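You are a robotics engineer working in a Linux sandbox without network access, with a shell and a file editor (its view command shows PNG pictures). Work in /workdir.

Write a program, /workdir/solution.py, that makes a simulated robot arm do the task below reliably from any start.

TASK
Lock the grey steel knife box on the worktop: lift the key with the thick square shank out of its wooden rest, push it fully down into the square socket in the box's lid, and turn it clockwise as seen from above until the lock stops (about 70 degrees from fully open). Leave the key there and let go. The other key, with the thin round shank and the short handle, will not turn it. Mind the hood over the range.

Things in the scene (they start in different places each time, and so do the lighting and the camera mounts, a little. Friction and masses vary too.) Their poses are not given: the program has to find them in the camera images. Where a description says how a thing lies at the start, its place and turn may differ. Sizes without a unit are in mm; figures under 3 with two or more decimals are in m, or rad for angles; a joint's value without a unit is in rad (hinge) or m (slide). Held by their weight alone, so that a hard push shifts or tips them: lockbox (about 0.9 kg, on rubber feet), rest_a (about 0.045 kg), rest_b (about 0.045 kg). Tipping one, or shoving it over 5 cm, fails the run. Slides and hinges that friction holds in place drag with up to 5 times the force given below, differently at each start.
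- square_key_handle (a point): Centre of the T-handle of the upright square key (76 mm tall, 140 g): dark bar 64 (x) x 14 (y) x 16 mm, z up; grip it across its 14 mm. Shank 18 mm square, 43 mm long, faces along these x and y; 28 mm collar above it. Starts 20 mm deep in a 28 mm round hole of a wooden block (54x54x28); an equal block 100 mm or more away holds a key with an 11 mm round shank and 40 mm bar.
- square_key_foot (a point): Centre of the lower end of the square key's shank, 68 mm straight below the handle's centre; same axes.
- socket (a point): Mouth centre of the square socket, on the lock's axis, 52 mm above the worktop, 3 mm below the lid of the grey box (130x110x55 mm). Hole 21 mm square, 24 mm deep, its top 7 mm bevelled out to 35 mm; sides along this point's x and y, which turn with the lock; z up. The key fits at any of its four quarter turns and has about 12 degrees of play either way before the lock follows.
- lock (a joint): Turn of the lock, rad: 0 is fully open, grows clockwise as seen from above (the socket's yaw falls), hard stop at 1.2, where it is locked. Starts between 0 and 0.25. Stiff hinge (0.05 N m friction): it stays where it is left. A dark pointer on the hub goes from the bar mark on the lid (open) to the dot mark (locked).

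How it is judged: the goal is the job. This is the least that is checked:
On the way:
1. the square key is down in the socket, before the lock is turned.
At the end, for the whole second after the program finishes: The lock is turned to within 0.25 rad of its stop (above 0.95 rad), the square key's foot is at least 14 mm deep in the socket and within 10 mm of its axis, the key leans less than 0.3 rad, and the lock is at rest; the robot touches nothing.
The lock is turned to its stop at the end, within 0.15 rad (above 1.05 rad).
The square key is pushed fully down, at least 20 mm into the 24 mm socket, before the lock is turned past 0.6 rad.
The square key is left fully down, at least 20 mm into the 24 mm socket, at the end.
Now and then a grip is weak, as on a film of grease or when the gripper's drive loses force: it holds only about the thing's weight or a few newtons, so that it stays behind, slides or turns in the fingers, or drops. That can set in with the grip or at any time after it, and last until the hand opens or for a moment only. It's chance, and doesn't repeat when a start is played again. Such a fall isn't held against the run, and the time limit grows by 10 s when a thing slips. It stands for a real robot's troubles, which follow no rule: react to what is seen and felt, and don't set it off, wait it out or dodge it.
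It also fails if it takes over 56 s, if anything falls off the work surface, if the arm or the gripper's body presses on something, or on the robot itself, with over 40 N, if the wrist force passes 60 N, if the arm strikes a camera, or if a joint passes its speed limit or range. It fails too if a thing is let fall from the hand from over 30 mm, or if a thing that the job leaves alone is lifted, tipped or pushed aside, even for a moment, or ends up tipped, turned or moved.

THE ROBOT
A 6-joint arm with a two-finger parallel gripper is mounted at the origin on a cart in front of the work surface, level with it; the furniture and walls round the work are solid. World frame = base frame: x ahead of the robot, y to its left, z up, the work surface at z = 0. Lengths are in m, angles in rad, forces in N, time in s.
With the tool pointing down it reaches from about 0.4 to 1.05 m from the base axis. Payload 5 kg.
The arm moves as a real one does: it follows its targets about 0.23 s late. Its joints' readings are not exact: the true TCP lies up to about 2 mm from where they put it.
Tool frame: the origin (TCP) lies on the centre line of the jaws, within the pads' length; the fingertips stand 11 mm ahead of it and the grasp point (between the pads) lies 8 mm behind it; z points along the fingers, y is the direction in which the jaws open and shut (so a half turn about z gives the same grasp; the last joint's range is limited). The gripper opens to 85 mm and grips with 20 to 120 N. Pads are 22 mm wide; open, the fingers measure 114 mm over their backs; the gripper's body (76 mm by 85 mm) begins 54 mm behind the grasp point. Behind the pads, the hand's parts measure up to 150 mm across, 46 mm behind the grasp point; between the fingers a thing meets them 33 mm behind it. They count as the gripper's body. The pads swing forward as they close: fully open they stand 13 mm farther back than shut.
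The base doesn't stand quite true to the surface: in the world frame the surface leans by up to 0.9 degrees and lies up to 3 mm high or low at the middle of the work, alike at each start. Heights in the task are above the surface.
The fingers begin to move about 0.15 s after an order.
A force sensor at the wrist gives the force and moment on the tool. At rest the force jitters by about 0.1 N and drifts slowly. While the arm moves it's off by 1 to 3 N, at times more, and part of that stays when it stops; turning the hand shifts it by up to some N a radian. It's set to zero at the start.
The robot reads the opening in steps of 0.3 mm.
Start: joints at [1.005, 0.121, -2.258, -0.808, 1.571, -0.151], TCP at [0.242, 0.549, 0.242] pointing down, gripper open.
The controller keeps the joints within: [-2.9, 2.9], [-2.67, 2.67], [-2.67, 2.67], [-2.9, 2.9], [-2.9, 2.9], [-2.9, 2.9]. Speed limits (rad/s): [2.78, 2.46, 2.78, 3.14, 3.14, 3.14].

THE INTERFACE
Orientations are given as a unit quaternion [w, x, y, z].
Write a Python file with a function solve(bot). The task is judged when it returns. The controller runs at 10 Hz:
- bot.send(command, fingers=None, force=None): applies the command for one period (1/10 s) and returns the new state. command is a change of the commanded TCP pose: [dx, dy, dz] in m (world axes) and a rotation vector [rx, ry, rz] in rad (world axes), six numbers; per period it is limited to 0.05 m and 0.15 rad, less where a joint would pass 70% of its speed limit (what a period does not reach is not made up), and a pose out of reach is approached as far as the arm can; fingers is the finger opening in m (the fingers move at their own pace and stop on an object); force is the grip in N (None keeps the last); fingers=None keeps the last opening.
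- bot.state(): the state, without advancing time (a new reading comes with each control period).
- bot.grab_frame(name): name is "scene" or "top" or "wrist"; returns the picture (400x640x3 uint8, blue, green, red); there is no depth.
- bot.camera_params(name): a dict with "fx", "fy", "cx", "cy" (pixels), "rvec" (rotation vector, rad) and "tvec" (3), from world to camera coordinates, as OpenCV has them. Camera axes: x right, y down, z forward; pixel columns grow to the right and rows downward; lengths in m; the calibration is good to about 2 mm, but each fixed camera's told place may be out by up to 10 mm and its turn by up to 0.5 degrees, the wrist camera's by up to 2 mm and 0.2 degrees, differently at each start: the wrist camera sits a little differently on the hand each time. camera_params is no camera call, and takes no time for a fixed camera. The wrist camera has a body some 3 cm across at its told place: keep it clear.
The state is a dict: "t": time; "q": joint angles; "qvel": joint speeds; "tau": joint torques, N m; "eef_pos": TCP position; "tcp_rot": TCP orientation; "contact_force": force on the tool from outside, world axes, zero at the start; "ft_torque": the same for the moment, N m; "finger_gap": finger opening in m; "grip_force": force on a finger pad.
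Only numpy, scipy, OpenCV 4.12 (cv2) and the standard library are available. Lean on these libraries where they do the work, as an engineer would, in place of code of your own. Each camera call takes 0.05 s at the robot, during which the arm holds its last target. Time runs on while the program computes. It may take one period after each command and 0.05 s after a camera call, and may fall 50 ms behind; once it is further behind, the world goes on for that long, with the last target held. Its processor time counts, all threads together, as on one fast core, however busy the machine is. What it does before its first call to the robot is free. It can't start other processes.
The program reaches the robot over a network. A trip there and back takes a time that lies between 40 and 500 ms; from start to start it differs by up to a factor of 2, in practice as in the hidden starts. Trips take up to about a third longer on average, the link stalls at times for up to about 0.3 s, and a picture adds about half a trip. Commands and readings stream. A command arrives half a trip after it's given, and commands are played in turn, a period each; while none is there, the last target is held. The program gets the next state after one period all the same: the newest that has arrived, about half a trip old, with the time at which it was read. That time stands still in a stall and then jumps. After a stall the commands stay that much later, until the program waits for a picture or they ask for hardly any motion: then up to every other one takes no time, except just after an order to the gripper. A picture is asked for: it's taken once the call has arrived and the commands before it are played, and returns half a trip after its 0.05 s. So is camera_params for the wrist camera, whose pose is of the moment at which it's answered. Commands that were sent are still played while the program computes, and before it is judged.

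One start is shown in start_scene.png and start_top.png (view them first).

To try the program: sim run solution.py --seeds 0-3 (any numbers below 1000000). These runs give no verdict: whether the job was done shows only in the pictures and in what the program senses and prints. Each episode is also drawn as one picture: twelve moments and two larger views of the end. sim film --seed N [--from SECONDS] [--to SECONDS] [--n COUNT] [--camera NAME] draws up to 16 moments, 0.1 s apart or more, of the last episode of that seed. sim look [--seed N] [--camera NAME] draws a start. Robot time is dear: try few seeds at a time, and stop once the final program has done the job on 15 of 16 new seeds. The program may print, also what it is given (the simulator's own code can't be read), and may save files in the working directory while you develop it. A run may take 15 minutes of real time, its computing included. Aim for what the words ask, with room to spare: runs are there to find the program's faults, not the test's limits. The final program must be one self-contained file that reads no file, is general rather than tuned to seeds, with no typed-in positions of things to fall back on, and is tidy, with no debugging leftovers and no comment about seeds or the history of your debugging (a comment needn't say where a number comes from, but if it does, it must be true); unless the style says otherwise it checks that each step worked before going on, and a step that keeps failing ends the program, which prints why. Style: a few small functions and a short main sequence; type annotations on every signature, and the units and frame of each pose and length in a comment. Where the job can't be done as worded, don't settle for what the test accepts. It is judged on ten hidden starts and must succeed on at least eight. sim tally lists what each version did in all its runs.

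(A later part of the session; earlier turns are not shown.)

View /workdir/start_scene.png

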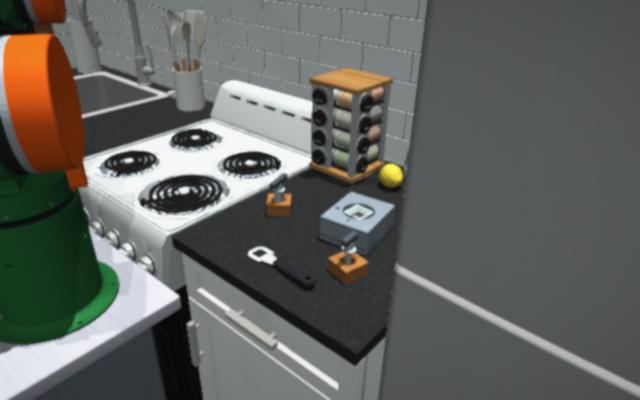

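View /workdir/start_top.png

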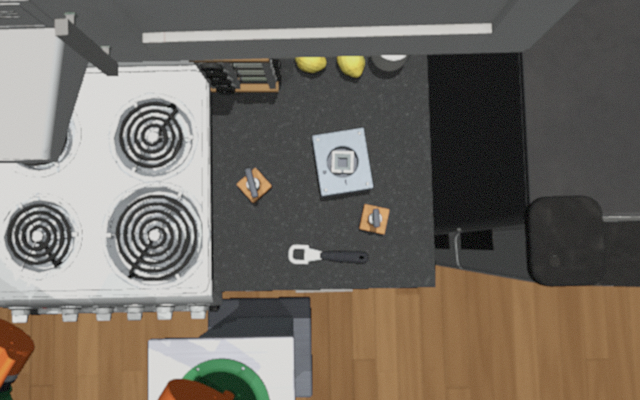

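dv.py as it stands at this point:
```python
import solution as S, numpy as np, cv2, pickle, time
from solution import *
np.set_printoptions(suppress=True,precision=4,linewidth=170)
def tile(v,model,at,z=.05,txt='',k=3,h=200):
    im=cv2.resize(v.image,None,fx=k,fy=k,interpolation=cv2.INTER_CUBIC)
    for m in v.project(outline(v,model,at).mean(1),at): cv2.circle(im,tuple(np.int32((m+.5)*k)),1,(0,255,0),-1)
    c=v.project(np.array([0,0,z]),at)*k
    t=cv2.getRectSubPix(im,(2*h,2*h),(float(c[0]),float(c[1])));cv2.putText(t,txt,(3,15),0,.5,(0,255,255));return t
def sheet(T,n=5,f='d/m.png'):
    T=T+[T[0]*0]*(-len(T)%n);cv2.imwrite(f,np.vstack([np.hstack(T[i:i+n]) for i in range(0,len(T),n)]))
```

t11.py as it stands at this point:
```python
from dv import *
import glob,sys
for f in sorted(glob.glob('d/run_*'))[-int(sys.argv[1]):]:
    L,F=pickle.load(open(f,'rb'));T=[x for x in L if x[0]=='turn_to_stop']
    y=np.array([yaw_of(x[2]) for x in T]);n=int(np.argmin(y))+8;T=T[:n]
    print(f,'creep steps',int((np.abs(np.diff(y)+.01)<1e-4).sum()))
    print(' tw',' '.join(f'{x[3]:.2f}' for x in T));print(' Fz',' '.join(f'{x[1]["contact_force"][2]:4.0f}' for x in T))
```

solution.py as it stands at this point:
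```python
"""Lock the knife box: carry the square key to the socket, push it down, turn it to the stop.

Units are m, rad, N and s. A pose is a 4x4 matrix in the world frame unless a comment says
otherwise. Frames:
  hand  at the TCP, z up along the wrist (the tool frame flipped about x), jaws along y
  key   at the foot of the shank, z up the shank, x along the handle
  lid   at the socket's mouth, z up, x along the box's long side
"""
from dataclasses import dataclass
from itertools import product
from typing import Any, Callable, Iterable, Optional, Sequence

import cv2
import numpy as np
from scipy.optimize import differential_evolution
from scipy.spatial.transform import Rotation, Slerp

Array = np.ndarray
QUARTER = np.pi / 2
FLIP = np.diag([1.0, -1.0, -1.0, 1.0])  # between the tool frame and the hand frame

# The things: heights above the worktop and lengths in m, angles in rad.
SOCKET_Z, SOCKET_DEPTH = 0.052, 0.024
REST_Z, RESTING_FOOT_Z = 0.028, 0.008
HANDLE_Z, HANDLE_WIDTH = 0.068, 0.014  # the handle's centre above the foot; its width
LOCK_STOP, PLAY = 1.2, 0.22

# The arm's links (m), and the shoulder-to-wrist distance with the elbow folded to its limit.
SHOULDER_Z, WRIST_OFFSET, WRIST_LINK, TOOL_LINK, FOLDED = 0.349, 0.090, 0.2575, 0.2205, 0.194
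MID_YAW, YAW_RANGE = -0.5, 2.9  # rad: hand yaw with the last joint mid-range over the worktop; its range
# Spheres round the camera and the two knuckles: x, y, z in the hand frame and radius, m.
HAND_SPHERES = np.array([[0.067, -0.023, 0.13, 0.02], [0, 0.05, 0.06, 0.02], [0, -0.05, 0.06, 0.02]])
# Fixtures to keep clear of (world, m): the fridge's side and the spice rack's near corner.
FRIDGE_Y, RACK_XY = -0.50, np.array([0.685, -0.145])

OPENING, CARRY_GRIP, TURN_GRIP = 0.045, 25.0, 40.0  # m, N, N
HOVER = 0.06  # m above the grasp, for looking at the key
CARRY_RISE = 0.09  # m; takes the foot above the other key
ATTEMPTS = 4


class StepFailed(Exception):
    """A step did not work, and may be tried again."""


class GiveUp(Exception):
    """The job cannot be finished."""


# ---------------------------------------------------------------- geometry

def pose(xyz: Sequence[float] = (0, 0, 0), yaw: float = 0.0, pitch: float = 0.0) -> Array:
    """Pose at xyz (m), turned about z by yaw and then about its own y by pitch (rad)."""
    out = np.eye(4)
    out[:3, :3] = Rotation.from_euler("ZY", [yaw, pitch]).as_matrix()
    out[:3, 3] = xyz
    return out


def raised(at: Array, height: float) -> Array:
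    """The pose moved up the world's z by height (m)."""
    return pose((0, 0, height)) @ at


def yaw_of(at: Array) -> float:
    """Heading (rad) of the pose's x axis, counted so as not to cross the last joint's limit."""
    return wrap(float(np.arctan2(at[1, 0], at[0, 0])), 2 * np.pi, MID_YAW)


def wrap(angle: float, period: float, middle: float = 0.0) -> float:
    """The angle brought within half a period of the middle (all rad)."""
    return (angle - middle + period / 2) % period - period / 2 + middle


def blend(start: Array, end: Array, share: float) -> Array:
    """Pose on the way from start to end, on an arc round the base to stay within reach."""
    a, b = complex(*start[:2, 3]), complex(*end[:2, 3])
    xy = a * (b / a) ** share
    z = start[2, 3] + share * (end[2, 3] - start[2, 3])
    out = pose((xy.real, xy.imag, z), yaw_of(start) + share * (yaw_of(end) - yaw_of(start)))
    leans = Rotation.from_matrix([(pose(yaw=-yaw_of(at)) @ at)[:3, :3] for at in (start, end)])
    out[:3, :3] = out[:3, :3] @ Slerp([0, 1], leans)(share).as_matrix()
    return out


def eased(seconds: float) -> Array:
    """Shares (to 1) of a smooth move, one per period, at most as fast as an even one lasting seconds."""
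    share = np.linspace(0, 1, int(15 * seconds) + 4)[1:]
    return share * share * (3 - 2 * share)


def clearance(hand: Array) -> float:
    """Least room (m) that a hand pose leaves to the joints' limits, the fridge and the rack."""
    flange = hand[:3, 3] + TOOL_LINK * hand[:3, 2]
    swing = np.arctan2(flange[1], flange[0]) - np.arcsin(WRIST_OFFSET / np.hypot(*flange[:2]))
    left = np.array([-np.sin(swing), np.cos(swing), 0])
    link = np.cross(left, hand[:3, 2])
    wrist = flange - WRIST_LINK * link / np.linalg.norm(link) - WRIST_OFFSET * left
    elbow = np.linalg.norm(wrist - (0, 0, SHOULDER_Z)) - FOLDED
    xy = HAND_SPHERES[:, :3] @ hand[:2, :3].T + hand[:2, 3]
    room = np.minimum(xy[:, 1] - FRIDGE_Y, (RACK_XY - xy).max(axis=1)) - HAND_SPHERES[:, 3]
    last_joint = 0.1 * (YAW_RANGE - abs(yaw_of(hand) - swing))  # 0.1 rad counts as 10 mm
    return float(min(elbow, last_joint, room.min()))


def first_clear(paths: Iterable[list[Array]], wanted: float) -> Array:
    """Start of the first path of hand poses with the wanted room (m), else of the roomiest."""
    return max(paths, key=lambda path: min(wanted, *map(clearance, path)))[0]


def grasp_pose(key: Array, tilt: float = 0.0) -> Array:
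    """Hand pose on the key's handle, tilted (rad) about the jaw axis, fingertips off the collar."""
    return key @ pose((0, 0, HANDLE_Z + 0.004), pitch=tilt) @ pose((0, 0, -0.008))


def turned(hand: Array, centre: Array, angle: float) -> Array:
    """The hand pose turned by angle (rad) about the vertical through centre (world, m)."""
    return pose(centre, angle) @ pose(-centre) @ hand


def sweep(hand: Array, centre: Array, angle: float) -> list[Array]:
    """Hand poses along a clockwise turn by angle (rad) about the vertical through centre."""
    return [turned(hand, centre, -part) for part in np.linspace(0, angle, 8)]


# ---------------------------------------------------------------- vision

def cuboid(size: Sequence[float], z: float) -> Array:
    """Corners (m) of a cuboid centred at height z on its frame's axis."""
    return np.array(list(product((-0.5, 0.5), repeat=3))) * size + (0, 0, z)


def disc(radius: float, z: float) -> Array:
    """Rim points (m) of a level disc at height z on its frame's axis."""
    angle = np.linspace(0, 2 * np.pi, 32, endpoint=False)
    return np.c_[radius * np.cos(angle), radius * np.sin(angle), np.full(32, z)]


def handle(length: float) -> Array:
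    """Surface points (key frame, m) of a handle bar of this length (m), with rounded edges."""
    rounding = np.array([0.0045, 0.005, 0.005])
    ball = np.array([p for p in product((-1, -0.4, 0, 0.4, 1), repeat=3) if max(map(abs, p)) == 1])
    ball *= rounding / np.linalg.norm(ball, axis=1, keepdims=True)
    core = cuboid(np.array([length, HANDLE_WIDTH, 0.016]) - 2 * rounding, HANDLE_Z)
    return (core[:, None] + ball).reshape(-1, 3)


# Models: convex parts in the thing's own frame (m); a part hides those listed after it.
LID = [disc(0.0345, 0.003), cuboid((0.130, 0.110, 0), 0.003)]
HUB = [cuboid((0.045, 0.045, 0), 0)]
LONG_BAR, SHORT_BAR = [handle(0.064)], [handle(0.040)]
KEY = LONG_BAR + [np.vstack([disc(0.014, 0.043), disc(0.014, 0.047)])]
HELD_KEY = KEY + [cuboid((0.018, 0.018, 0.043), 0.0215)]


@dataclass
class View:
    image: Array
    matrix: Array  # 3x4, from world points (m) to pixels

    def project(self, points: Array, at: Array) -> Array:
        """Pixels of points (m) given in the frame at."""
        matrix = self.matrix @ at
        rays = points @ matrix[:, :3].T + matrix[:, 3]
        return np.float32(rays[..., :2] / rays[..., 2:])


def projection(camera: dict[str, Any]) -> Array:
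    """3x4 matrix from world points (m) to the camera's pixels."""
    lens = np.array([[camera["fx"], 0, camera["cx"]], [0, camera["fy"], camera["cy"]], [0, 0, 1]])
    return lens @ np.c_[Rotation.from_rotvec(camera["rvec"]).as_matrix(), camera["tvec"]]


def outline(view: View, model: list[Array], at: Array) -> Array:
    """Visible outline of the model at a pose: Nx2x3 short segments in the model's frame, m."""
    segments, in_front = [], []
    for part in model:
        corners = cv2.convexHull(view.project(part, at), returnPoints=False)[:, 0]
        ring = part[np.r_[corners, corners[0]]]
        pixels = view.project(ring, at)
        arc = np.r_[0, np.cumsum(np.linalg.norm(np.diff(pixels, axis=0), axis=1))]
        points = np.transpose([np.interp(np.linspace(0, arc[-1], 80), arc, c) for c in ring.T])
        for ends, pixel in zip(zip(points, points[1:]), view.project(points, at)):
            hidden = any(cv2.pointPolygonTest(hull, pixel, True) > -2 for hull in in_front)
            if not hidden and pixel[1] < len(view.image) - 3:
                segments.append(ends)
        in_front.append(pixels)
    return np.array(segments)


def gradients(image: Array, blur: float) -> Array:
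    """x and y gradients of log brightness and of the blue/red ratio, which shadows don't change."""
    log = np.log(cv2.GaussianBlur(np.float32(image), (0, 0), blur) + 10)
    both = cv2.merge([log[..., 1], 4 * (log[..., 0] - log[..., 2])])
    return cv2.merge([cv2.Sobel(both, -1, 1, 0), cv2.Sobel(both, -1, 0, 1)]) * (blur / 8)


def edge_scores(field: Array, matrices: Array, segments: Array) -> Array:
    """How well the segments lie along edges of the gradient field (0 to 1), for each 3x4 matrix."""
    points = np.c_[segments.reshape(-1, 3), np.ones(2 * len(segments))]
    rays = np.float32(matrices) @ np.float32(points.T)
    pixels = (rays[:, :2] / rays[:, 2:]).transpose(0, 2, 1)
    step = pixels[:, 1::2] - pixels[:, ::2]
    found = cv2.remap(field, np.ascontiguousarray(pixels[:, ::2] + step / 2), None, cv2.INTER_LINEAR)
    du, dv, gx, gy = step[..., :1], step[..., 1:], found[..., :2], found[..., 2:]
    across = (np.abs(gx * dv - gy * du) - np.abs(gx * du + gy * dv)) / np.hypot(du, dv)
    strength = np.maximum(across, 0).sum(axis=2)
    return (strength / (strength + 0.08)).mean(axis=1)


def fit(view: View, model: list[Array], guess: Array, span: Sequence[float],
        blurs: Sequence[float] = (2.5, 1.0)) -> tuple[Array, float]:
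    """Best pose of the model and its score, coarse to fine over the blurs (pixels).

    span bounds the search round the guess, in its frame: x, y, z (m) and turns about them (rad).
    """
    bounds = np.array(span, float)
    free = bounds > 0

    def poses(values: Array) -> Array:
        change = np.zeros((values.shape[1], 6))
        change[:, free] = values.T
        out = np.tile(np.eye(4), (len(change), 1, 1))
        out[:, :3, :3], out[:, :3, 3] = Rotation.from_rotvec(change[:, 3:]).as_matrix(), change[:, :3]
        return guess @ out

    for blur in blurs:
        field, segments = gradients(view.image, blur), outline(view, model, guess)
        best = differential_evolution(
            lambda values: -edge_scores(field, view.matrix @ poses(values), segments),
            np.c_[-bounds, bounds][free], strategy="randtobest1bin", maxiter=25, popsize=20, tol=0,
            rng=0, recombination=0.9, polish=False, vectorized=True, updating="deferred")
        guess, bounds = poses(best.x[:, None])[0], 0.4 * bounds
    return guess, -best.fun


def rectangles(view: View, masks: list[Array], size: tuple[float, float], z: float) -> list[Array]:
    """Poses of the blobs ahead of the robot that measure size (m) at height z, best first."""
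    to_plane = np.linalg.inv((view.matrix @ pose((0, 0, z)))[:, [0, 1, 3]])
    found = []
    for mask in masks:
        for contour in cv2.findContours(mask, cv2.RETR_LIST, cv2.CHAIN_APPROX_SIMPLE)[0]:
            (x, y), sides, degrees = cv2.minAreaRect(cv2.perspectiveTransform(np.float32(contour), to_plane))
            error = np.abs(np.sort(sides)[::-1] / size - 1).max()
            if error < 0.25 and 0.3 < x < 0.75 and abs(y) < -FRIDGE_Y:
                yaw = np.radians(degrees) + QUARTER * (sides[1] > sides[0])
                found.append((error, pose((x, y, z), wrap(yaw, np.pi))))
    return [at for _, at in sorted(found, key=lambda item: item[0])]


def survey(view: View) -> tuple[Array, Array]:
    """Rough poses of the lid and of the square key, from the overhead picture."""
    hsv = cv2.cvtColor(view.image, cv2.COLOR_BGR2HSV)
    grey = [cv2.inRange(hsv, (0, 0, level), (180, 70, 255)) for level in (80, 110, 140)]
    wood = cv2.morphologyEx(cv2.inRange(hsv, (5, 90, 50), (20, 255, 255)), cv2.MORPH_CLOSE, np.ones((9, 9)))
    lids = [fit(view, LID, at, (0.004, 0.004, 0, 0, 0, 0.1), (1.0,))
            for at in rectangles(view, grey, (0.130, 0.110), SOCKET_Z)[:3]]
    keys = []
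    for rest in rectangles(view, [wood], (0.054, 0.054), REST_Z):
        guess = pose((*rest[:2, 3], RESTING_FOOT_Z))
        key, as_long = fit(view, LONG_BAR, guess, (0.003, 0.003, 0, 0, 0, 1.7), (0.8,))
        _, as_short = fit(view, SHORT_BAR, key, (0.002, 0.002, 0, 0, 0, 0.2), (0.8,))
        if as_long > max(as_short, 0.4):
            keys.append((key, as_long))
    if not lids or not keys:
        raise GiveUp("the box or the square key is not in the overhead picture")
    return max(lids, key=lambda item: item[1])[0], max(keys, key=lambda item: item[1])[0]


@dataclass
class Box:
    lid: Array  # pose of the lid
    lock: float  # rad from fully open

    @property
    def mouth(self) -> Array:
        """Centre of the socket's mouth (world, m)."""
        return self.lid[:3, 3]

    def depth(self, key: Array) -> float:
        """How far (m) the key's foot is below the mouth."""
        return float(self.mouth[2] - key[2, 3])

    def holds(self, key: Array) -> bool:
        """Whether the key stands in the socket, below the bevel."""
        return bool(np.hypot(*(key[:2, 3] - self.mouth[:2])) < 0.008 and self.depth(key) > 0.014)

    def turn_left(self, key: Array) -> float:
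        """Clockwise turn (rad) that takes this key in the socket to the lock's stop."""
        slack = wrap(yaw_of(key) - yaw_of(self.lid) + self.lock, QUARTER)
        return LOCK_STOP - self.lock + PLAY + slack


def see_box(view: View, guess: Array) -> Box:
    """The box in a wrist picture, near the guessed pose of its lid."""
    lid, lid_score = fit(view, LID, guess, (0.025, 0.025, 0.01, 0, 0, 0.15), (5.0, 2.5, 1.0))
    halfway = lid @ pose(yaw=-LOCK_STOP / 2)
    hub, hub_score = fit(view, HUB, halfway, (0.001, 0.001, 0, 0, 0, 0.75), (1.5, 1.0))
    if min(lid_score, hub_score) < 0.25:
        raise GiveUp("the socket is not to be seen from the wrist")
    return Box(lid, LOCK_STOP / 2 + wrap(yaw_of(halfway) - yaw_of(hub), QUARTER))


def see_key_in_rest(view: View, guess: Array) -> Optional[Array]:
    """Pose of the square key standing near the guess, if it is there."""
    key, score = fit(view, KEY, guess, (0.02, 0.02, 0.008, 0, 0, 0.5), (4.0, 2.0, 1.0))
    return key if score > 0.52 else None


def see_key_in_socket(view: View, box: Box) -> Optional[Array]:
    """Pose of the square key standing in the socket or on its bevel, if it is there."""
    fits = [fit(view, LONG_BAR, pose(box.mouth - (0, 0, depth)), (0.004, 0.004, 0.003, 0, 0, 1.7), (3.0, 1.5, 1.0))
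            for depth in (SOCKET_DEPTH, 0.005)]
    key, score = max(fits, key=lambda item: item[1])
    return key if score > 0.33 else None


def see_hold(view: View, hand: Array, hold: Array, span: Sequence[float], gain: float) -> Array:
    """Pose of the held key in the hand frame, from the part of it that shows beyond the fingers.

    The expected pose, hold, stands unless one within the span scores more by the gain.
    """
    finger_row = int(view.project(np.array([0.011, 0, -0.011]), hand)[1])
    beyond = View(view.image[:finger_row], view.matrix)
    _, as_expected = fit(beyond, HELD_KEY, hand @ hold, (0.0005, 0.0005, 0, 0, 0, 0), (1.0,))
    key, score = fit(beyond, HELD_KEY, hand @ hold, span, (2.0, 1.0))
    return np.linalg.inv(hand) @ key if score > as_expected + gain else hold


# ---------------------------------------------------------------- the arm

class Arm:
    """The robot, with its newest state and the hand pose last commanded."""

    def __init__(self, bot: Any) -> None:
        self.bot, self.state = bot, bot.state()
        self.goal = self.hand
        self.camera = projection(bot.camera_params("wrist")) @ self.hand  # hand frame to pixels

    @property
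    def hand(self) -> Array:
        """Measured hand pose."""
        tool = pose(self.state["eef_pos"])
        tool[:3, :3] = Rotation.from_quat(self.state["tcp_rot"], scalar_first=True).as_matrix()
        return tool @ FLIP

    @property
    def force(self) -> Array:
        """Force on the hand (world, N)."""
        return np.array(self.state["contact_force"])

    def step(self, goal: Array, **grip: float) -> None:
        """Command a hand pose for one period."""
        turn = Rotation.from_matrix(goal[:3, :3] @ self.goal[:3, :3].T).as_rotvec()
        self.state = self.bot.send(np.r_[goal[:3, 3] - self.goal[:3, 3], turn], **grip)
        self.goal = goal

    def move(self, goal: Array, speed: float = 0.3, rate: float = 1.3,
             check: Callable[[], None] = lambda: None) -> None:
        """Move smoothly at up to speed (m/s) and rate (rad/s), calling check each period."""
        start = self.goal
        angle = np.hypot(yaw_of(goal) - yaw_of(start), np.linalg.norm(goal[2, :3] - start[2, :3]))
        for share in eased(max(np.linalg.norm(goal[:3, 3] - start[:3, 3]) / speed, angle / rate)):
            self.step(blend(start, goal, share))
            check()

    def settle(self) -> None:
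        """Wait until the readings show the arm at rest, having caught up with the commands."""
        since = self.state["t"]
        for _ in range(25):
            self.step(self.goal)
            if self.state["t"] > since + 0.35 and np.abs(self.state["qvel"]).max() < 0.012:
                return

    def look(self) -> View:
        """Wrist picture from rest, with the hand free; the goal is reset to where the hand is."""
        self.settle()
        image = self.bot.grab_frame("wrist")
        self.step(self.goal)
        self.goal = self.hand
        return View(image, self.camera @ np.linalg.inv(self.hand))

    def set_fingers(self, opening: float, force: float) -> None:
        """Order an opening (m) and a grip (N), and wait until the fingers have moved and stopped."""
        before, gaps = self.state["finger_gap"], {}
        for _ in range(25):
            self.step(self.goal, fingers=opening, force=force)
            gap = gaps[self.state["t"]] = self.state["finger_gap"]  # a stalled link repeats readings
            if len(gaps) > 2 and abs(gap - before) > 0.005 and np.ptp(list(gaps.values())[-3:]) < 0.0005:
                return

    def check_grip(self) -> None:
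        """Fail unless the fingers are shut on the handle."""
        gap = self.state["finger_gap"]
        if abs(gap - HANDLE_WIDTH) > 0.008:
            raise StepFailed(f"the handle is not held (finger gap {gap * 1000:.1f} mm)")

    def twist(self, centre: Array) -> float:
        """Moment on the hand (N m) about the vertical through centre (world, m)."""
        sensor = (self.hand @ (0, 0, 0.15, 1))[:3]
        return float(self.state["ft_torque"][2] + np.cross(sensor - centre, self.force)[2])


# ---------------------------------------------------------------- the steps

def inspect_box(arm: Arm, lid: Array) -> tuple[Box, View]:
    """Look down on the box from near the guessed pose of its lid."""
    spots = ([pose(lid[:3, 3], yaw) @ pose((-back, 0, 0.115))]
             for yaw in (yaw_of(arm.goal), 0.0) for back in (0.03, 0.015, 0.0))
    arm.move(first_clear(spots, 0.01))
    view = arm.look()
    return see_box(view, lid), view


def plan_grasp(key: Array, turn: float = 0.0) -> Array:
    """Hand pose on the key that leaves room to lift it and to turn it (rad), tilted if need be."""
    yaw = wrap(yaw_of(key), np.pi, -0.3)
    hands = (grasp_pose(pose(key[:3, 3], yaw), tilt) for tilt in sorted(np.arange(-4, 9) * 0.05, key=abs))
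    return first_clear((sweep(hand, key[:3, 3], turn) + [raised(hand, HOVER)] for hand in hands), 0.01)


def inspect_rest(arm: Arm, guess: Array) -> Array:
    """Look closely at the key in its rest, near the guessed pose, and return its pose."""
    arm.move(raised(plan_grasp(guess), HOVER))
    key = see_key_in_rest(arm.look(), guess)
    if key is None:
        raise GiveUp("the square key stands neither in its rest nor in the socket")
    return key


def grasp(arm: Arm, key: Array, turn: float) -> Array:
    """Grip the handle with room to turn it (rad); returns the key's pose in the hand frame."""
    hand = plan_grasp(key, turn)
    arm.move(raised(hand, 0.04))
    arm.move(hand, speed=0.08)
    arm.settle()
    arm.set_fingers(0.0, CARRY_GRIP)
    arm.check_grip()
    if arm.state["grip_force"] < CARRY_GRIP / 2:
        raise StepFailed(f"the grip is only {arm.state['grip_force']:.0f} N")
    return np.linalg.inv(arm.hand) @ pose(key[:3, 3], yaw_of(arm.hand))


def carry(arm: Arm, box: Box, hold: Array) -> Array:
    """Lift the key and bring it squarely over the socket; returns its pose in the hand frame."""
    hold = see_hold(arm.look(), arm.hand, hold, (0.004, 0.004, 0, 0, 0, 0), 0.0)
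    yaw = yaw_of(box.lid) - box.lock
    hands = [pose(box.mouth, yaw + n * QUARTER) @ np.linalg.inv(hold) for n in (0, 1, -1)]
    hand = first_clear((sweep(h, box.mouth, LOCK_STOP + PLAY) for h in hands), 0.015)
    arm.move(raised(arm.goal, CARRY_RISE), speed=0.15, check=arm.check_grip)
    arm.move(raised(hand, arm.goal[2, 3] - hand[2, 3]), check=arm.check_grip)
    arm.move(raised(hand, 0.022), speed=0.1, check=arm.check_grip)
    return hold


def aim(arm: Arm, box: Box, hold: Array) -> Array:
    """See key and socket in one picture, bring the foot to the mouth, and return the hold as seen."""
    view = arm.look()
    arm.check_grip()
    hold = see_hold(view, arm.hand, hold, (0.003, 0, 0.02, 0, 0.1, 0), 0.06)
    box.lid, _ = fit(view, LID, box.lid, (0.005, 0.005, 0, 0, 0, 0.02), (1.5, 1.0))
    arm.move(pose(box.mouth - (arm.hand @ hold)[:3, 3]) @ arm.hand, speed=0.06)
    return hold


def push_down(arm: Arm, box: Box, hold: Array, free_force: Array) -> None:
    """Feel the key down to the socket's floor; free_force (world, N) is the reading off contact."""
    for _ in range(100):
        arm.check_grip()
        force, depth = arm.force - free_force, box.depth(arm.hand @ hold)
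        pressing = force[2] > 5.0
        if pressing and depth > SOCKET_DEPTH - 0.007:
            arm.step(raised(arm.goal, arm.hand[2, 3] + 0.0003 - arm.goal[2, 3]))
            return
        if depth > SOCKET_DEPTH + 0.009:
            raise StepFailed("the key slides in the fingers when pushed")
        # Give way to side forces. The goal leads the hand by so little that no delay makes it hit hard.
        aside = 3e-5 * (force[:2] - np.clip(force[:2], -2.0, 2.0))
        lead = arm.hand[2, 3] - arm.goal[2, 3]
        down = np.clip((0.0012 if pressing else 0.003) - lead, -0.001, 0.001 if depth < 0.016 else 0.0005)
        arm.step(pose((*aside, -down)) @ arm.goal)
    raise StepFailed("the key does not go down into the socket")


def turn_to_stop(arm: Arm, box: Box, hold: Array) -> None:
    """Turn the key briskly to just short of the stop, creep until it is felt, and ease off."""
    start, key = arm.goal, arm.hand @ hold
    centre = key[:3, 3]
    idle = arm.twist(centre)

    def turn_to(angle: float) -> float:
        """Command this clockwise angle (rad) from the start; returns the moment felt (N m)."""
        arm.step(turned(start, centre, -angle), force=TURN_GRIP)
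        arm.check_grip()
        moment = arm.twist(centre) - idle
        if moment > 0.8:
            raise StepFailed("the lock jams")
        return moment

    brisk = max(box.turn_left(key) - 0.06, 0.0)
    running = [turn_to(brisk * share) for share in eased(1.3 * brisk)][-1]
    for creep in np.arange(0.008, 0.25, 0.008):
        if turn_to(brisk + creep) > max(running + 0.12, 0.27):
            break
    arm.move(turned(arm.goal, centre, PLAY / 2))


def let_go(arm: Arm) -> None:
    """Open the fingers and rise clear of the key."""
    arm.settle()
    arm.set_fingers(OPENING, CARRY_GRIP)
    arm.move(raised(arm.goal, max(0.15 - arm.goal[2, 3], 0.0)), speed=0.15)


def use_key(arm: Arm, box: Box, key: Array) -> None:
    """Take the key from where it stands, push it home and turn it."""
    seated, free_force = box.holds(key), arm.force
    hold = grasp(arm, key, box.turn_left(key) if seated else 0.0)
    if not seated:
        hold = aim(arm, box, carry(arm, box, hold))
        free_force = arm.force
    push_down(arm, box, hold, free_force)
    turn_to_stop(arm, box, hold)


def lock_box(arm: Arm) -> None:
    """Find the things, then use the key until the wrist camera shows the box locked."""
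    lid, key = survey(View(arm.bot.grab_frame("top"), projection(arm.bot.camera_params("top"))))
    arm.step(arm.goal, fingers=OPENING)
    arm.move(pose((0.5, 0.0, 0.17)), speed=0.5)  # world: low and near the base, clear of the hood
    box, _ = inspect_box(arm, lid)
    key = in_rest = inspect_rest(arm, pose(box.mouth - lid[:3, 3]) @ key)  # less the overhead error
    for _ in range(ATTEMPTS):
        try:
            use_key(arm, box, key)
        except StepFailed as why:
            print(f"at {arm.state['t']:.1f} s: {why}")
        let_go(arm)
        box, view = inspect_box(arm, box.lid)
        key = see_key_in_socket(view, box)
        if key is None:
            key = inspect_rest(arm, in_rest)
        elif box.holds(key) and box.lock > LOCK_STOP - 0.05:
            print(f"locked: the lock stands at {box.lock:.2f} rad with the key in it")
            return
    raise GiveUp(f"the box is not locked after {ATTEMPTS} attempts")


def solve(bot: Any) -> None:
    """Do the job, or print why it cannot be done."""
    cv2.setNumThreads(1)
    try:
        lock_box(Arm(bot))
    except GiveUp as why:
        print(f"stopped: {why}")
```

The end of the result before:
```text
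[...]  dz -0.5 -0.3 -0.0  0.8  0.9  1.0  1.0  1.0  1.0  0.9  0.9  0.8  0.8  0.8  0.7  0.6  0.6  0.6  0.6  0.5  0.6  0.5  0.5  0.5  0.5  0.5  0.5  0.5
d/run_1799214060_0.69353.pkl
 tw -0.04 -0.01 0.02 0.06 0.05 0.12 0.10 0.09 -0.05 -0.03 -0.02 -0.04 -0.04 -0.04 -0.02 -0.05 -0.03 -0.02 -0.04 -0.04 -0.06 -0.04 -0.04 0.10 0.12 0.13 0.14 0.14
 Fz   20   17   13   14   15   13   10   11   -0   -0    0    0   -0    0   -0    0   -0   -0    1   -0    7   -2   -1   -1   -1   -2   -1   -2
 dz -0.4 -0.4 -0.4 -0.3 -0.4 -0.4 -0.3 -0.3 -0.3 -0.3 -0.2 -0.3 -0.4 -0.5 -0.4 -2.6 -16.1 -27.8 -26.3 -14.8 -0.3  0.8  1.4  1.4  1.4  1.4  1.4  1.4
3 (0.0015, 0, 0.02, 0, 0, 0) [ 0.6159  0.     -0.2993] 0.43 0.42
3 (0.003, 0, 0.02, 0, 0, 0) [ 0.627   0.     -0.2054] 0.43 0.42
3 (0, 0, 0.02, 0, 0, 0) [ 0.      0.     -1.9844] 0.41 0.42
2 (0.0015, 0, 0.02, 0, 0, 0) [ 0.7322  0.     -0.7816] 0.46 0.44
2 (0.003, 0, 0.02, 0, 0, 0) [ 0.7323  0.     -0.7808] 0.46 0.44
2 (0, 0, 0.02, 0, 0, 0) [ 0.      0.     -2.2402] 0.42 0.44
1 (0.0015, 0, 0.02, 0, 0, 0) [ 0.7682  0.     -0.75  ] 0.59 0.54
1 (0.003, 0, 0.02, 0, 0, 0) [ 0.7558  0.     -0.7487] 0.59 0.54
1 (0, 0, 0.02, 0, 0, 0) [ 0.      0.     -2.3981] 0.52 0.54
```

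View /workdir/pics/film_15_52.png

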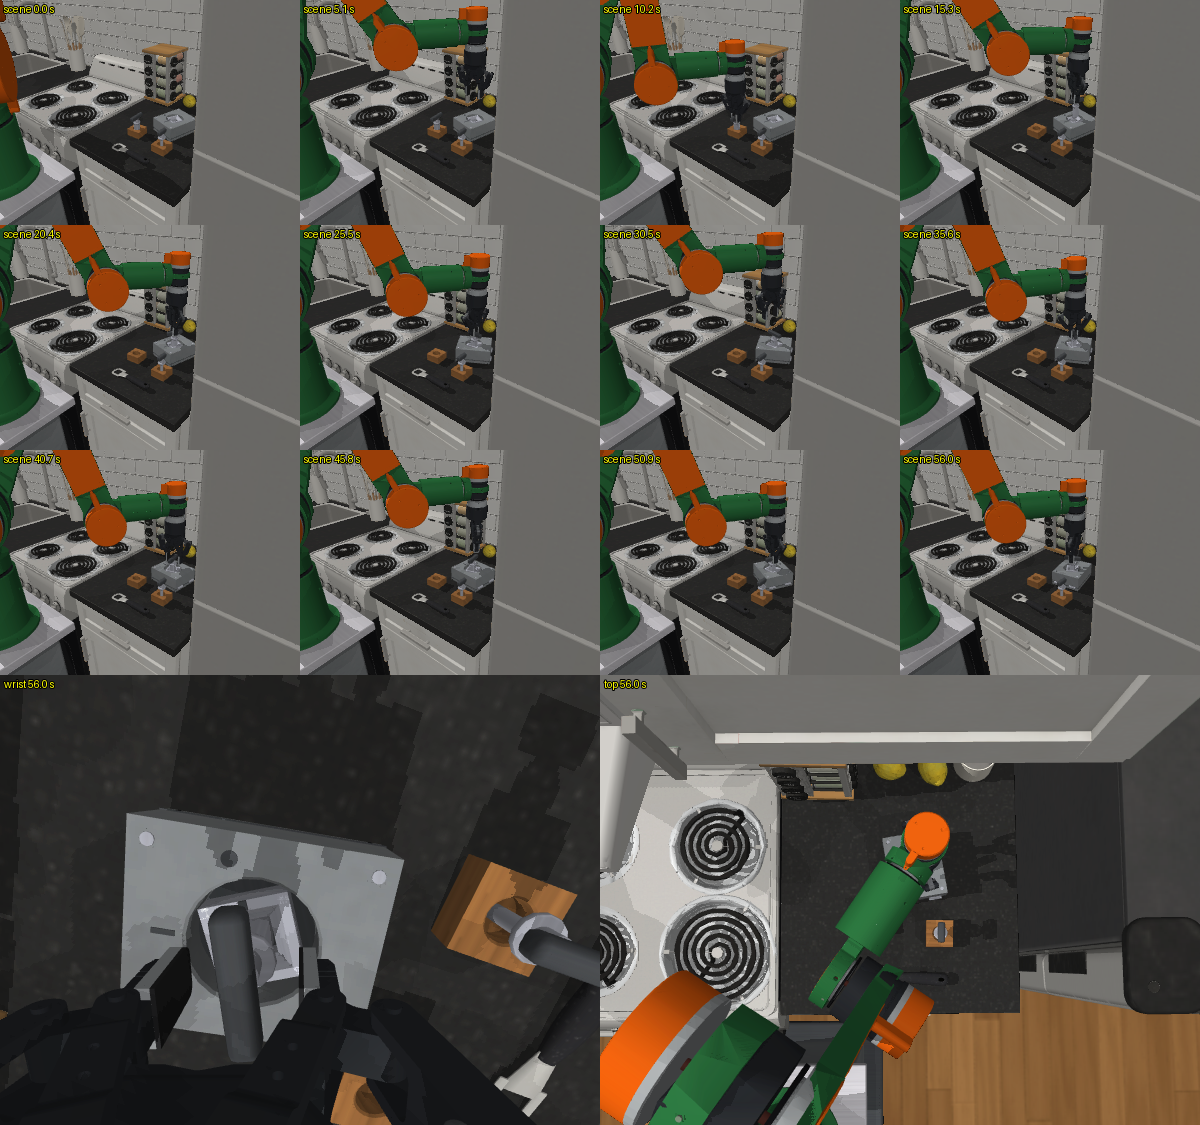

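```bash
cd /workdir; python - <<'E'
s=open('solution.py').read()
def rep(a,b,n=1):
    global s
    assert s.count(a)==n,a
    s=s.replace(a,b)
rep("HELD_KEY = KEY + [cuboid((0.018, 0.018, 0.043), 0.0215)]\n","")
rep("HELD_KEY","LONG_BAR",2)
rep("(0.003, 0, 0.02, 0, 0.1, 0), 0.06)","(0.002, 0, 0.02, 0, 0, 0), 0.1)")
rep("from the part of it that shows","from the handle's end that shows")
a=s.index("def see_box");b=s.index("def see_key_in_rest")
s=s[:a]+'''def see_box(view: View, guess: Array) -> Box:
    """The box in a wrist picture, near the guessed pose of its lid but perhaps dragged round."""
    for dragged in np.arange(0, np.pi, 0.3):
        lid, lid_score = fit(view, LID, guess @ pose(yaw=-dragged), (0.025, 0.025, 0.01, 0, 0, 0.18), (5.0, 2.5, 1.0))
        halfway = lid @ pose(yaw=-LOCK_STOP / 2)
        hub, hub_score = fit(view, HUB, halfway, (0.001, 0.001, 0, 0, 0, 0.75), (1.5, 1.0))
        if lid_score > 0.42 and hub_score > 0.25:
            return Box(lid, LOCK_STOP / 2 + wrap(yaw_of(halfway) - yaw_of(hub), QUARTER))
    raise GiveUp("the socket is not to be seen from the wrist")


'''+s[b:]
rep("arm.hand[2, 3] + 0.0003 - arm.goal[2, 3]","arm.hand[2, 3] - arm.goal[2, 3]")
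a=s.index("def turn_to_stop");b=s.index("    brisk = max(")
s=s[:a]+'''def turn_to_stop(arm: Arm, box: Box, hold: Array, free_force: Array) -> None:
    """Turn the key briskly to just short of the stop, creep until it is felt, and ease off.

    The key bears down throughout: by its weight alone the box turns along with a stiff lock.
    """
    start, key = arm.goal, arm.hand @ hold
    centre = key[:3, 3]
    idle = arm.twist(centre)

    def turn_to(angle: float) -> float:
        """Command this clockwise angle (rad) from the start; returns the moment felt (N m)."""
        rise = arm.goal[2, 3] - start[2, 3] + 1.5e-5 * (arm.force[2] - free_force[2] - BEAR_DOWN)
        if rise < -0.004:
            raise StepFailed("the key slides in the fingers when turned")
        arm.step(raised(turned(start, centre, -angle), rise), force=TURN_GRIP)
        arm.check_grip()
        moment = arm.twist(centre) - idle
        if moment > 0.8:
            raise StepFailed("the lock jams")
        return moment

'''+s[b:]
rep("    turn_to_stop(arm, box, hold)","    turn_to_stop(arm, box, hold, free_force)")
rep("HOVER = 0.06","BEAR_DOWN = 17.0  # N on the key while it turns\nHOVER = 0.06")
open('solution.py','w').write(s)
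E
cat > t13.py <<'E'
from dv import *
import glob
L,F=pickle.load(open(sorted(glob.glob('d/run_*'))[1],'rb'))
for st,im,M,model,g,span,(r,s) in F:
    if st=='inspect_box' and span[0]==.025:
        t=time.process_time();b=see_box(View(im,M),pose((.5463,-.2707,.0473),-.304));print(b.mouth,yaw_of(b.lid),b.lock,time.process_time()-t)
E
OMP_NUM_THREADS=1 python t13.py; mkdir -p d/old; mv d/run_* d/old; (cat solution.py harness.txt emu.txt; echo "MODE='slide'") > dev.py; sim run dev.py --seeds 52; cat solution.py harness.txt > dev.py;  sim run dev.py --seeds 19,7;  python t11.py 3
```

```text
[ 0.5463 -0.2707  0.0474] -0.30482508226989813 0.21089258035500913 0.22564134300000005
[ 0.548  -0.2659  0.0476] -1.0906343767768538 0.5592314824169317 0.6056500850000001
[ 0.5468 -0.263   0.0479] -1.7083674157704491 1.1988219564784957 0.980728413
seed 52: ran (30.92 s, 0.62 s of it while the program computed)
  peaks (forces smoothed over 0.04 s; joint_speed as a share of its limit): {'wrist_N': 34.29, 'joint_speed': 0.3}
  printed:
    5.3 inspect_box [ 0.5463 -0.2707  0.0474] yaw -0.305 lock 0.212
    7.2 inspect_rest [ 0.4356 -0.1686  0.0006] yaw 0.04
    9.8 grasp [  3.6  -0.1 -64. ] tilt -0.050 yaw 0.04
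    emulated slide
    14.8 carry [  4.7   0.2 -63.9] tilt -0.050 yaw -0.51
    16.0 aim [  5.    0.3 -75.2] tilt -0.050 yaw -0.52
    20.3 push_down depth 26.2 F [-2.6  2.8 13.8]
    25.9 turn_to_stop twist med 0.22 max 0.46 Fmax [ 6.  9. 25.]
    29.3 inspect_box [ 0.5488 -0.2697  0.0476] yaw -0.395 lock 1.203
    locked: the lock stands at 1.20 rad with the key in it
    scores 0.64 0.64 0.77 0.84 0.85 0.31 0.57 0.52 0.63 0.51 0.54 0.42
seed 52 drawn, picture: /workdir/pics/film_18_52.png
1 run
seed 19: ran (31.05 s, 0.63 s of it while the program computed)
  peaks (forces smoothed over 0.04 s; joint_speed as a share of its limit): {'wrist_N': 36.52, 'joint_speed': 0.3}
  printed:
    5.2 inspect_box [ 0.6261 -0.2101  0.0481] yaw -0.268 lock 0.031
    7.3 inspect_rest [ 0.4033 -0.2122  0.0005] yaw 0.02
    9.9 grasp [  7.    0.6 -64.1] tilt -0.099 yaw 0.02
    13.8 carry [  8.4   1.5 -64. ] tilt -0.099 yaw -0.30
    15.5 aim [  8.4   1.5 -64. ] tilt -0.099 yaw -0.30
    20.9 push_down depth 28.4 F [-4.5  2.7 15.5]
    25.6 turn_to_stop twist med 0.13 max 0.44 Fmax [10.  5. 27.]
    29.4 inspect_box [ 0.6279 -0.21    0.0473] yaw -0.272 lock 1.202
    locked: the lock stands at 1.20 rad with the key in it
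    scores 0.60 0.61 0.69 0.60 0.81 0.54 0.55 0.48 0.63 0.49 0.52 0.43
seed 7: ran (29.69 s, 0.62 s of it while the program computed)
  peaks (forces smoothed over 0.04 s; joint_speed as a share of its limit): {'wrist_N': 40.94, 'joint_speed': 0.3}
  printed:
    4.9 inspect_box [ 0.5956 -0.2024  0.0482] yaw -0.165 lock 0.049
    7.3 inspect_rest [ 0.4237 -0.0431  0.0032] yaw 0.97
    9.9 grasp [ 27.9  -0.1 -58.4] tilt -0.389 yaw 0.97
    14.0 carry [ 28.8   0.  -58.1] tilt -0.389 yaw -0.21
    15.8 aim [ 28.8   0.  -58.1] tilt -0.389 yaw -0.21
    19.7 push_down depth 23.4 F [-2.7  2.1 18.5]
    24.1 turn_to_stop twist med 0.08 max 0.26 Fmax [11.  7. 41.]
    28.1 inspect_box [ 0.5951 -0.1996  0.0486] yaw -0.173 lock 1.204
    locked: the lock stands at 1.20 rad with the key in it
    scores 0.63 0.65 0.73 0.76 0.78 0.70 0.70 0.50 0.64 0.52 0.66 0.54
seed 7 drawn, picture: /workdir/pics/film_20_7.png
seed 19 drawn, picture: /workdir/pics/film_20_19.png
2 run
d/run_1799214142_0.56068.pkl creep steps 0
 tw 0.01 -0.01 0.02 0.01 0.02 0.03 0.06 0.10 0.12 0.21 0.21 0.22 0.22 0.23 0.22 0.23 0.22 0.22 0.23 0.22 0.22 0.23 0.23 0.23 0.22 0.24 0.23 0.20 0.23 0.22 0.21 0.23 0.22 0.24 0.22 0.23 0.22 0.23 0.21 0.22 0.23 0.22 0.22 0.23 0.23 0.23 0.22 0.22 0.22 0.22 0.29 0.36 0.43 0.46 0.36 0.13 0.02 -0.02 -0.02
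 Fz   18   15   15   13   10   11   13   15   17   16    8   -2   -5   -3    0    4    8   12   15   17   17   17   16   17   16   16   15   14   14   14   14   15   15   15   15   16   16   16   16   15   15   16   16   16   16   16   15   16   15   15   15   15   15   16   17   25   35   32   30
d/run_1799214178_0.42804.pkl creep steps 0
 tw -0.11 -0.11 -0.09 -0.05 0.02 -0.03 0.01 0.02 0.03 0.02 0.04 0.10 0.05 0.07 0.09 0.09 0.11 0.06 0.09 0.14 0.11 0.08 0.04 0.05 0.02 0.02 0.03 0.03 0.07 0.09 0.11 0.11 0.12 0.12 0.12 0.12 0.11 0.13 0.09 0.11 0.21 0.24 0.26 0.22 0.03 -0.02 -0.04 -0.11
 Fz   24   23   23   29   29   25   22   16   12    6    2    6    6    9   12   15   18   20   19   20   19   19   16    8   -1    0    2    5   11   14   15   17   18   18   18   18   17   16   16   15   15   14   16   27   41   35   26   25
d/run_1799214181_0.41716.pkl creep steps 0
 tw 0.03 0.04 0.02 0.07 0.07 0.07 0.07 0.08 0.09 0.07 0.13 0.14 0.13 0.13 0.12 0.12 0.13 0.14 0.14 0.12 0.13 0.14 0.16 0.14 0.12 0.14 0.13 0.12 0.13 0.13 0.11 0.14 0.10 0.12 0.13 0.12 0.12 0.13 0.12 0.15 0.22 0.25 0.32 0.38 0.44 0.43 0.33 0.10 0.04 -0.02
 Fz   20   27   26   23   19   15   13   11    8    5    8    6    6    3   -1   -4   -2    0    4    7   11   15   17   19   21   20   19   18   18   16   15   13   11   11   11   11   12   13   14   15   17   17   17   17   16   18   20   37   35   30
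```

```bash
cd /workdir; python - <<'E'
s=open('solution.py').read()
def rep(a,b,n=1):
    global s
    assert s.count(a)==n,a
    s=s.replace(a,b)
rep("np.array([0.0045, 0.005, 0.005])","np.array([0.0045, 0.0055, 0.0055])")
a=s.index("def turn_to_stop");b=s.index("def let_go")
s=s[:a]+'''def turn_to_stop(arm: Arm, box: Box, hold: Array, free_force: Array) -> None:
    """Turn the key until the stop is felt, creeping as it nears, and ease off.

    The key bears down throughout: by its weight alone the box turns along with a stiff lock.
    """
    key = arm.hand @ hold
    centre, left = key[:3, 3], box.turn_left(key)  # world, m; rad
    idle, moments = arm.twist(centre), [0.0]  # N m
    pace, sunk = 0.0, 0.0  # rad per period; m
    while left > -0.2:
        load = arm.force[2] - free_force[2]
        wanted = 0.2 * (left - 0.03) if load > 0.6 * BEAR_DOWN else 0.0
        pace = np.clip(min(wanted, pace + 0.006), 0.008, 0.06)
        sink = 1.5e-5 * (BEAR_DOWN - load)
        left, sunk = left - pace, sunk + sink
        arm.step(raised(turned(arm.goal, centre, -pace), -sink), force=TURN_GRIP)
        arm.check_grip()
        moments.append(arm.twist(centre) - idle)
        if sunk > 0.004:
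            raise StepFailed("the key slides in the fingers when turned")
        if moments[-1] > 0.8:
            raise StepFailed("the lock jams")
        if left < 0.06 and moments[-1] > max(np.median(moments[-15:]) + 0.12, 0.27):
            break
    arm.move(raised(turned(arm.goal, centre, PLAY / 2), 0.0015))


'''+s[b:]
rep('''def eased(seconds: float) -> Array:
    """Shares (to 1) of a smooth move, one per period, at most as fast as an even one lasting seconds."""
    share = np.linspace(0, 1, int(15 * seconds) + 4)[1:]
    return share * share * (3 - 2 * share)


''','')
rep('''        for share in eased(max(np.linalg.norm(goal[:3, 3] - start[:3, 3]) / speed, angle / rate)):
            self.step(blend(start, goal, share))
''','''        seconds = 1.5 * max(np.linalg.norm(goal[:3, 3] - start[:3, 3]) / speed, angle / rate)
        for share in np.linspace(0, 1, int(10 * seconds) + 4)[1:]:
            self.step(blend(start, goal, share * share * (3 - 2 * share)))
''')
open('solution.py','w').write(s)
E
mv d/run_* d/old; cat solution.py harness.txt > dev.py;  sim run dev.py --seeds 52,7,6,53;  python t11.py 4; sim tally; awk 'length>110{print FILENAME": "FNR": "length}' solution.py
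```

```text
seed 52: ran (29.54 s, 0.63 s of it while the program computed)
  peaks (forces smoothed over 0.04 s; joint_speed as a share of its limit): {'wrist_N': 23.95, 'joint_speed': 0.3}
  printed:
    5.3 inspect_box [ 0.5463 -0.2707  0.0473] yaw -0.304 lock 0.212
    7.2 inspect_rest [ 0.436  -0.1686  0.0016] yaw 0.03
    9.8 grasp [  3.6  -0.1 -64. ] tilt -0.050 yaw 0.04
    13.3 carry [  4.5   0.1 -64. ] tilt -0.050 yaw -0.52
    14.8 aim [  4.5   0.1 -64. ] tilt -0.050 yaw -0.52
    18.7 push_down depth 24.6 F [-2.4  1.8 15.8]
    24.5 turn_to_stop twist med 0.21 max 0.45 Fmax [10.  7. 24.]
    27.9 inspect_box [ 0.5485 -0.2682  0.0475] yaw -0.299 lock 1.205
    locked: the lock stands at 1.21 rad with the key in it
    scores 0.64 0.64 0.77 0.84 0.85 0.61 0.61 0.52 0.63 0.50 0.57 0.44
seed 7: ran (31.08 s, 0.6 s of it while the program computed)
  peaks (forces smoothed over 0.04 s; joint_speed as a share of its limit): {'wrist_N': 33.6, 'joint_speed': 0.3}
  printed:
    4.9 inspect_box [ 0.5956 -0.2024  0.0482] yaw -0.164 lock 0.049
    7.3 inspect_rest [ 0.4239 -0.0428  0.0035] yaw 0.97
    9.9 grasp [ 27.9  -0.1 -58.4] tilt -0.389 yaw 0.97
    14.0 carry [ 28.8  -0.1 -58.1] tilt -0.389 yaw -0.21
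    15.8 aim [ 28.8  -0.1 -58.1] tilt -0.389 yaw -0.21
    19.6 push_down depth 23.0 F [-2.4  1.9 18. ]
    25.6 turn_to_stop twist med 0.10 max 0.33 Fmax [12.  8. 33.]
    29.5 inspect_box [ 0.5955 -0.199   0.0483] yaw -0.179 lock 1.202
    locked: the lock stands at 1.20 rad with the key in it
    scores 0.63 0.65 0.73 0.73 0.77 0.70 0.70 0.49 0.64 0.52 0.65 0.58
seed 6: ran (34.14 s, 0.63 s of it while the program computed)
  peaks (forces smoothed over 0.04 s; joint_speed as a share of its limit): {'wrist_N': 37.76, 'joint_speed': 0.3}
  printed:
    5.3 inspect_box [ 0.5019 -0.2585  0.0508] yaw -0.079 lock 0.033
    7.3 inspect_rest [ 0.4466 -0.4208  0.004 ] yaw -0.36
    9.8 grasp [  0.    0.5 -63.9] tilt 0.000 yaw -0.36
    13.4 carry [  1.   -0.1 -63.9] tilt 0.000 yaw -0.11
    15.0 aim [  1.2  -0.1 -69.5] tilt 0.000 yaw -0.11
    21.3 push_down depth 29.4 F [-1.8  2.1 16.3]
    28.7 turn_to_stop twist med 0.34 max 0.65 Fmax [ 7.  5. 37.]
    32.5 inspect_box [ 0.502  -0.2575  0.051 ] yaw -0.086 lock 1.201
    locked: the lock stands at 1.20 rad with the key in it
    scores 0.70 0.67 0.77 0.78 0.81 0.42 0.64 0.53 0.68 0.54 0.65 0.53
seed 53: ran (29.07 s, 0.64 s of it while the program computed)
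  peaks (forces smoothed over 0.04 s; joint_speed as a share of its limit): {'wrist_N': 22.7, 'joint_speed': 0.36}
  printed:
    5.5 inspect_box [ 0.6223 -0.3245  0.0478] yaw 0.253 lock 0.023
    7.7 inspect_rest [ 0.4813 -0.3242  0.0054] yaw 0.87
    10.1 grasp [ -0.    0.1 -64.1] tilt 0.000 yaw 0.87
    13.6 carry [  0.7  -0.2 -64.1] tilt 0.000 yaw 0.23
    15.0 aim [  0.4  -0.2 -72.9] tilt 0.000 yaw 0.23
    18.8 push_down depth 24.2 F [-1.8  1.2  8.7]
    24.3 turn_to_stop twist med 0.09 max 0.31 Fmax [ 8.  3. 21.]
    27.4 inspect_box [ 0.6208 -0.3234  0.0468] yaw 0.258 lock 1.207
    locked: the lock stands at 1.21 rad with the key in it
    scores 0.62 0.57 0.73 0.84 0.84 0.34 0.49 0.43 0.60 0.46 0.48 0.42
seed 6 drawn, picture: /workdir/pics/film_24_6.png
seed 7 drawn, picture: /workdir/pics/film_24_7.png
seed 52 drawn, picture: /workdir/pics/film_24_52.png
seed 53 drawn, picture: /workdir/pics/film_24_53.png
4 run
d/run_1799214245_0.58805.pkl creep steps 0
 tw -0.03 -0.04 -0.03 -0.02 -0.03 -0.02 -0.03 -0.05 -0.04 -0.01 0.02 0.03 0.08 0.10 0.10 0.09 0.12 0.10 0.09 0.10 0.10 0.11 0.09 0.08 0.08 0.11 0.09 0.09 0.10 0.09 0.10 0.10 0.10 0.09 0.10 0.10 0.10 0.09 0.09 0.11 0.10 0.09 0.10 0.08 0.10 0.09 0.12 0.12 0.10 0.16 0.22 0.28 0.31 0.24 0.04 -0.03 -0.04 -0.05
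 Fz   13   12   11   10   10   10   10    9    8   10   12   15   16   18   18   18   18   18   18   18   16   16   16   16   16   15   16   15   16   15   17   17   17   17   18   17   17   17   17   17   17   17   17   17   17   16   17   16   17   17   16   17   17   18   21   18   10    7
d/run_1799214246_0.56255.pkl creep steps 0
 tw -0.00 0.00 0.03 0.03 0.02 0.02 0.02 0.03 0.04 0.09 0.10 0.20 0.21 0.20 0.21 0.20 0.20 0.21 0.21 0.21 0.21 0.22 0.22 0.22 0.22 0.20 0.21 0.22 0.22 0.22 0.21 0.22 0.22 0.21 0.23 0.22 0.20 0.21 0.23 0.24 0.22 0.21 0.20 0.21 0.24 0.23 0.23 0.21 0.22 0.22 0.24 0.26 0.34 0.37 0.42 0.45 0.36 0.12 0.05 0.02 0.01
 Fz   20   18   16   12    9    9    9    8   10   13   11    9    6    6    7   10   12   14   16   16   17   17   16   16   15   15   14   13   13   13   14   15   15   15   15   15   14   14   14   15   15   15   15   15   15   15   15   15   15   15   15   15   15   15   14   15   15   24   16    6    5
d/run_1799214248_0.42776.pkl creep steps 0
 tw -0.11 -0.10 -0.09 -0.04 -0.04 0.01 0.02 0.07 0.06 0.03 0.08 0.05 0.09 0.03 0.05 0.07 0.07 0.10 0.07 0.09 0.13 0.11 0.09 0.07 0.09 0.12 0.11 0.12 0.10 0.13 0.13 0.13 0.05 0.01 0.01 0.03 0.06 0.07 0.12 0.11 0.14 0.18 0.17 0.15 0.17 0.15 0.15 0.16 0.11 0.12 0.14 0.12 0.12 0.16 0.18 0.21 0.28 0.33 0.31 0.26 0.03 -0.10 -0.16 -0.15
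 Fz   23   23   23   29   28   25   23   17   13   10    2    8    6    8    9   12   16   17   19   19   19   18   19   17   17   16   16   16   15   16   16   13    5   -0    1    5    7   10   13   15   17   19   19   19   19   18   17   16   15   14   14   14   14   15   14   13   14   14   13   23   33   17    5    4
d/run_1799214250_0.59452.pkl creep steps 0
 tw 0.09 0.11 0.10 0.11 0.16 0.17 0.15 0.14 0.17 0.15 0.15 0.17 0.20 0.29 0.30 0.30 0.30 0.32 0.30 0.33 0.32 0.31 0.32 0.33 0.32 0.33 0.32 0.34 0.32 0.33 0.34 0.34 0.35 0.34 0.32 0.34 0.36 0.35 0.34 0.37 0.35 0.36 0.35 0.35 0.35 0.37 0.36 0.35 0.35 0.35 0.35 0.35 0.35 0.34 0.35 0.33 0.35 0.34 0.37 0.35 0.33 0.36 0.36 0.34 0.35 0.36 0.37 0.40 0.45 0.52 0.58 0.61 0.64 0.65 0.57 0.31 0.22
 Fz   23   31   37   32   21   14   12    8    5    2    1    2    2    3    8    5    2    4   13   17   19   22   26   29   29   29   29   29   29   31   28   24   21   18   15   11    8    7    6    7    6    6    6    4    5    7   11   14   17   20   22   25   26   26   26   25   24   24   26   26   23   19   17   15   12    9    8    8    8    8    9    9    8    9    9    8    3
version 1, probe.py: 1 runs, on seeds 1; peak wrist force 0 N, highest fall 0 mm, largest shift of a thing to be left alone 0 mm
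version 2, probe.py: 1 runs, on seeds 1; peak wrist force 1 N, highest fall 0 mm, largest shift of a thing to be left alone 0 mm
version 3, probe.py: 1 runs, on seeds 1; peak wrist force 28 N, highest fall 0 mm, largest shift of a thing to be left alone 0 mm
version 4, dev.py: 4 runs, on seeds 2-3,7,32; peak wrist force 38 N, highest fall 0 mm, largest shift of a thing to be left alone 0 mm
version 5, dev.py: 6 runs, on seeds 6,13,19,31,41,46; peak wrist force 32 N, highest fall 0 mm, largest shift of a thing to be left alone 0 mm
version 6, dev.py: 1 runs, on seeds 51; peak wrist force 24 N, highest fall 0 mm, largest shift of a thing to be left alone 0 mm
version 7, dev.py: 1 runs, on seeds 52; peak wrist force 22 N, highest fall 0 mm, largest shift of a thing to be left alone 2 mm
version 8, dev.py: 1 runs, on seeds 53; peak wrist force 17 N, highest fall 20 mm, largest shift of a thing to be left alone 0 mm
version 9, dev.py: 1 runs, on seeds 54; peak wrist force 22 N, highest fall 0 mm, largest shift of a thing to be left alone 0 mm
version 10, dev.py: 1 runs, on seeds 52; peak wrist force 34 N, highest fall 0 mm, largest shift of a thing to be left alone 2 mm
version 11, dev.py: 2 runs, on seeds 7,19; peak wrist force 41 N, highest fall 0 mm, largest shift of a thing to be left alone 1 mm
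version 12, dev.py: 4 runs, on seeds 6-7,52-53; peak wrist force 38 N, highest fall 0 mm, largest shift of a thing to be left alone 0 mm
The program as it stands hasn't run.
solution.py: 291: 118
solution.py: 307: 115
```

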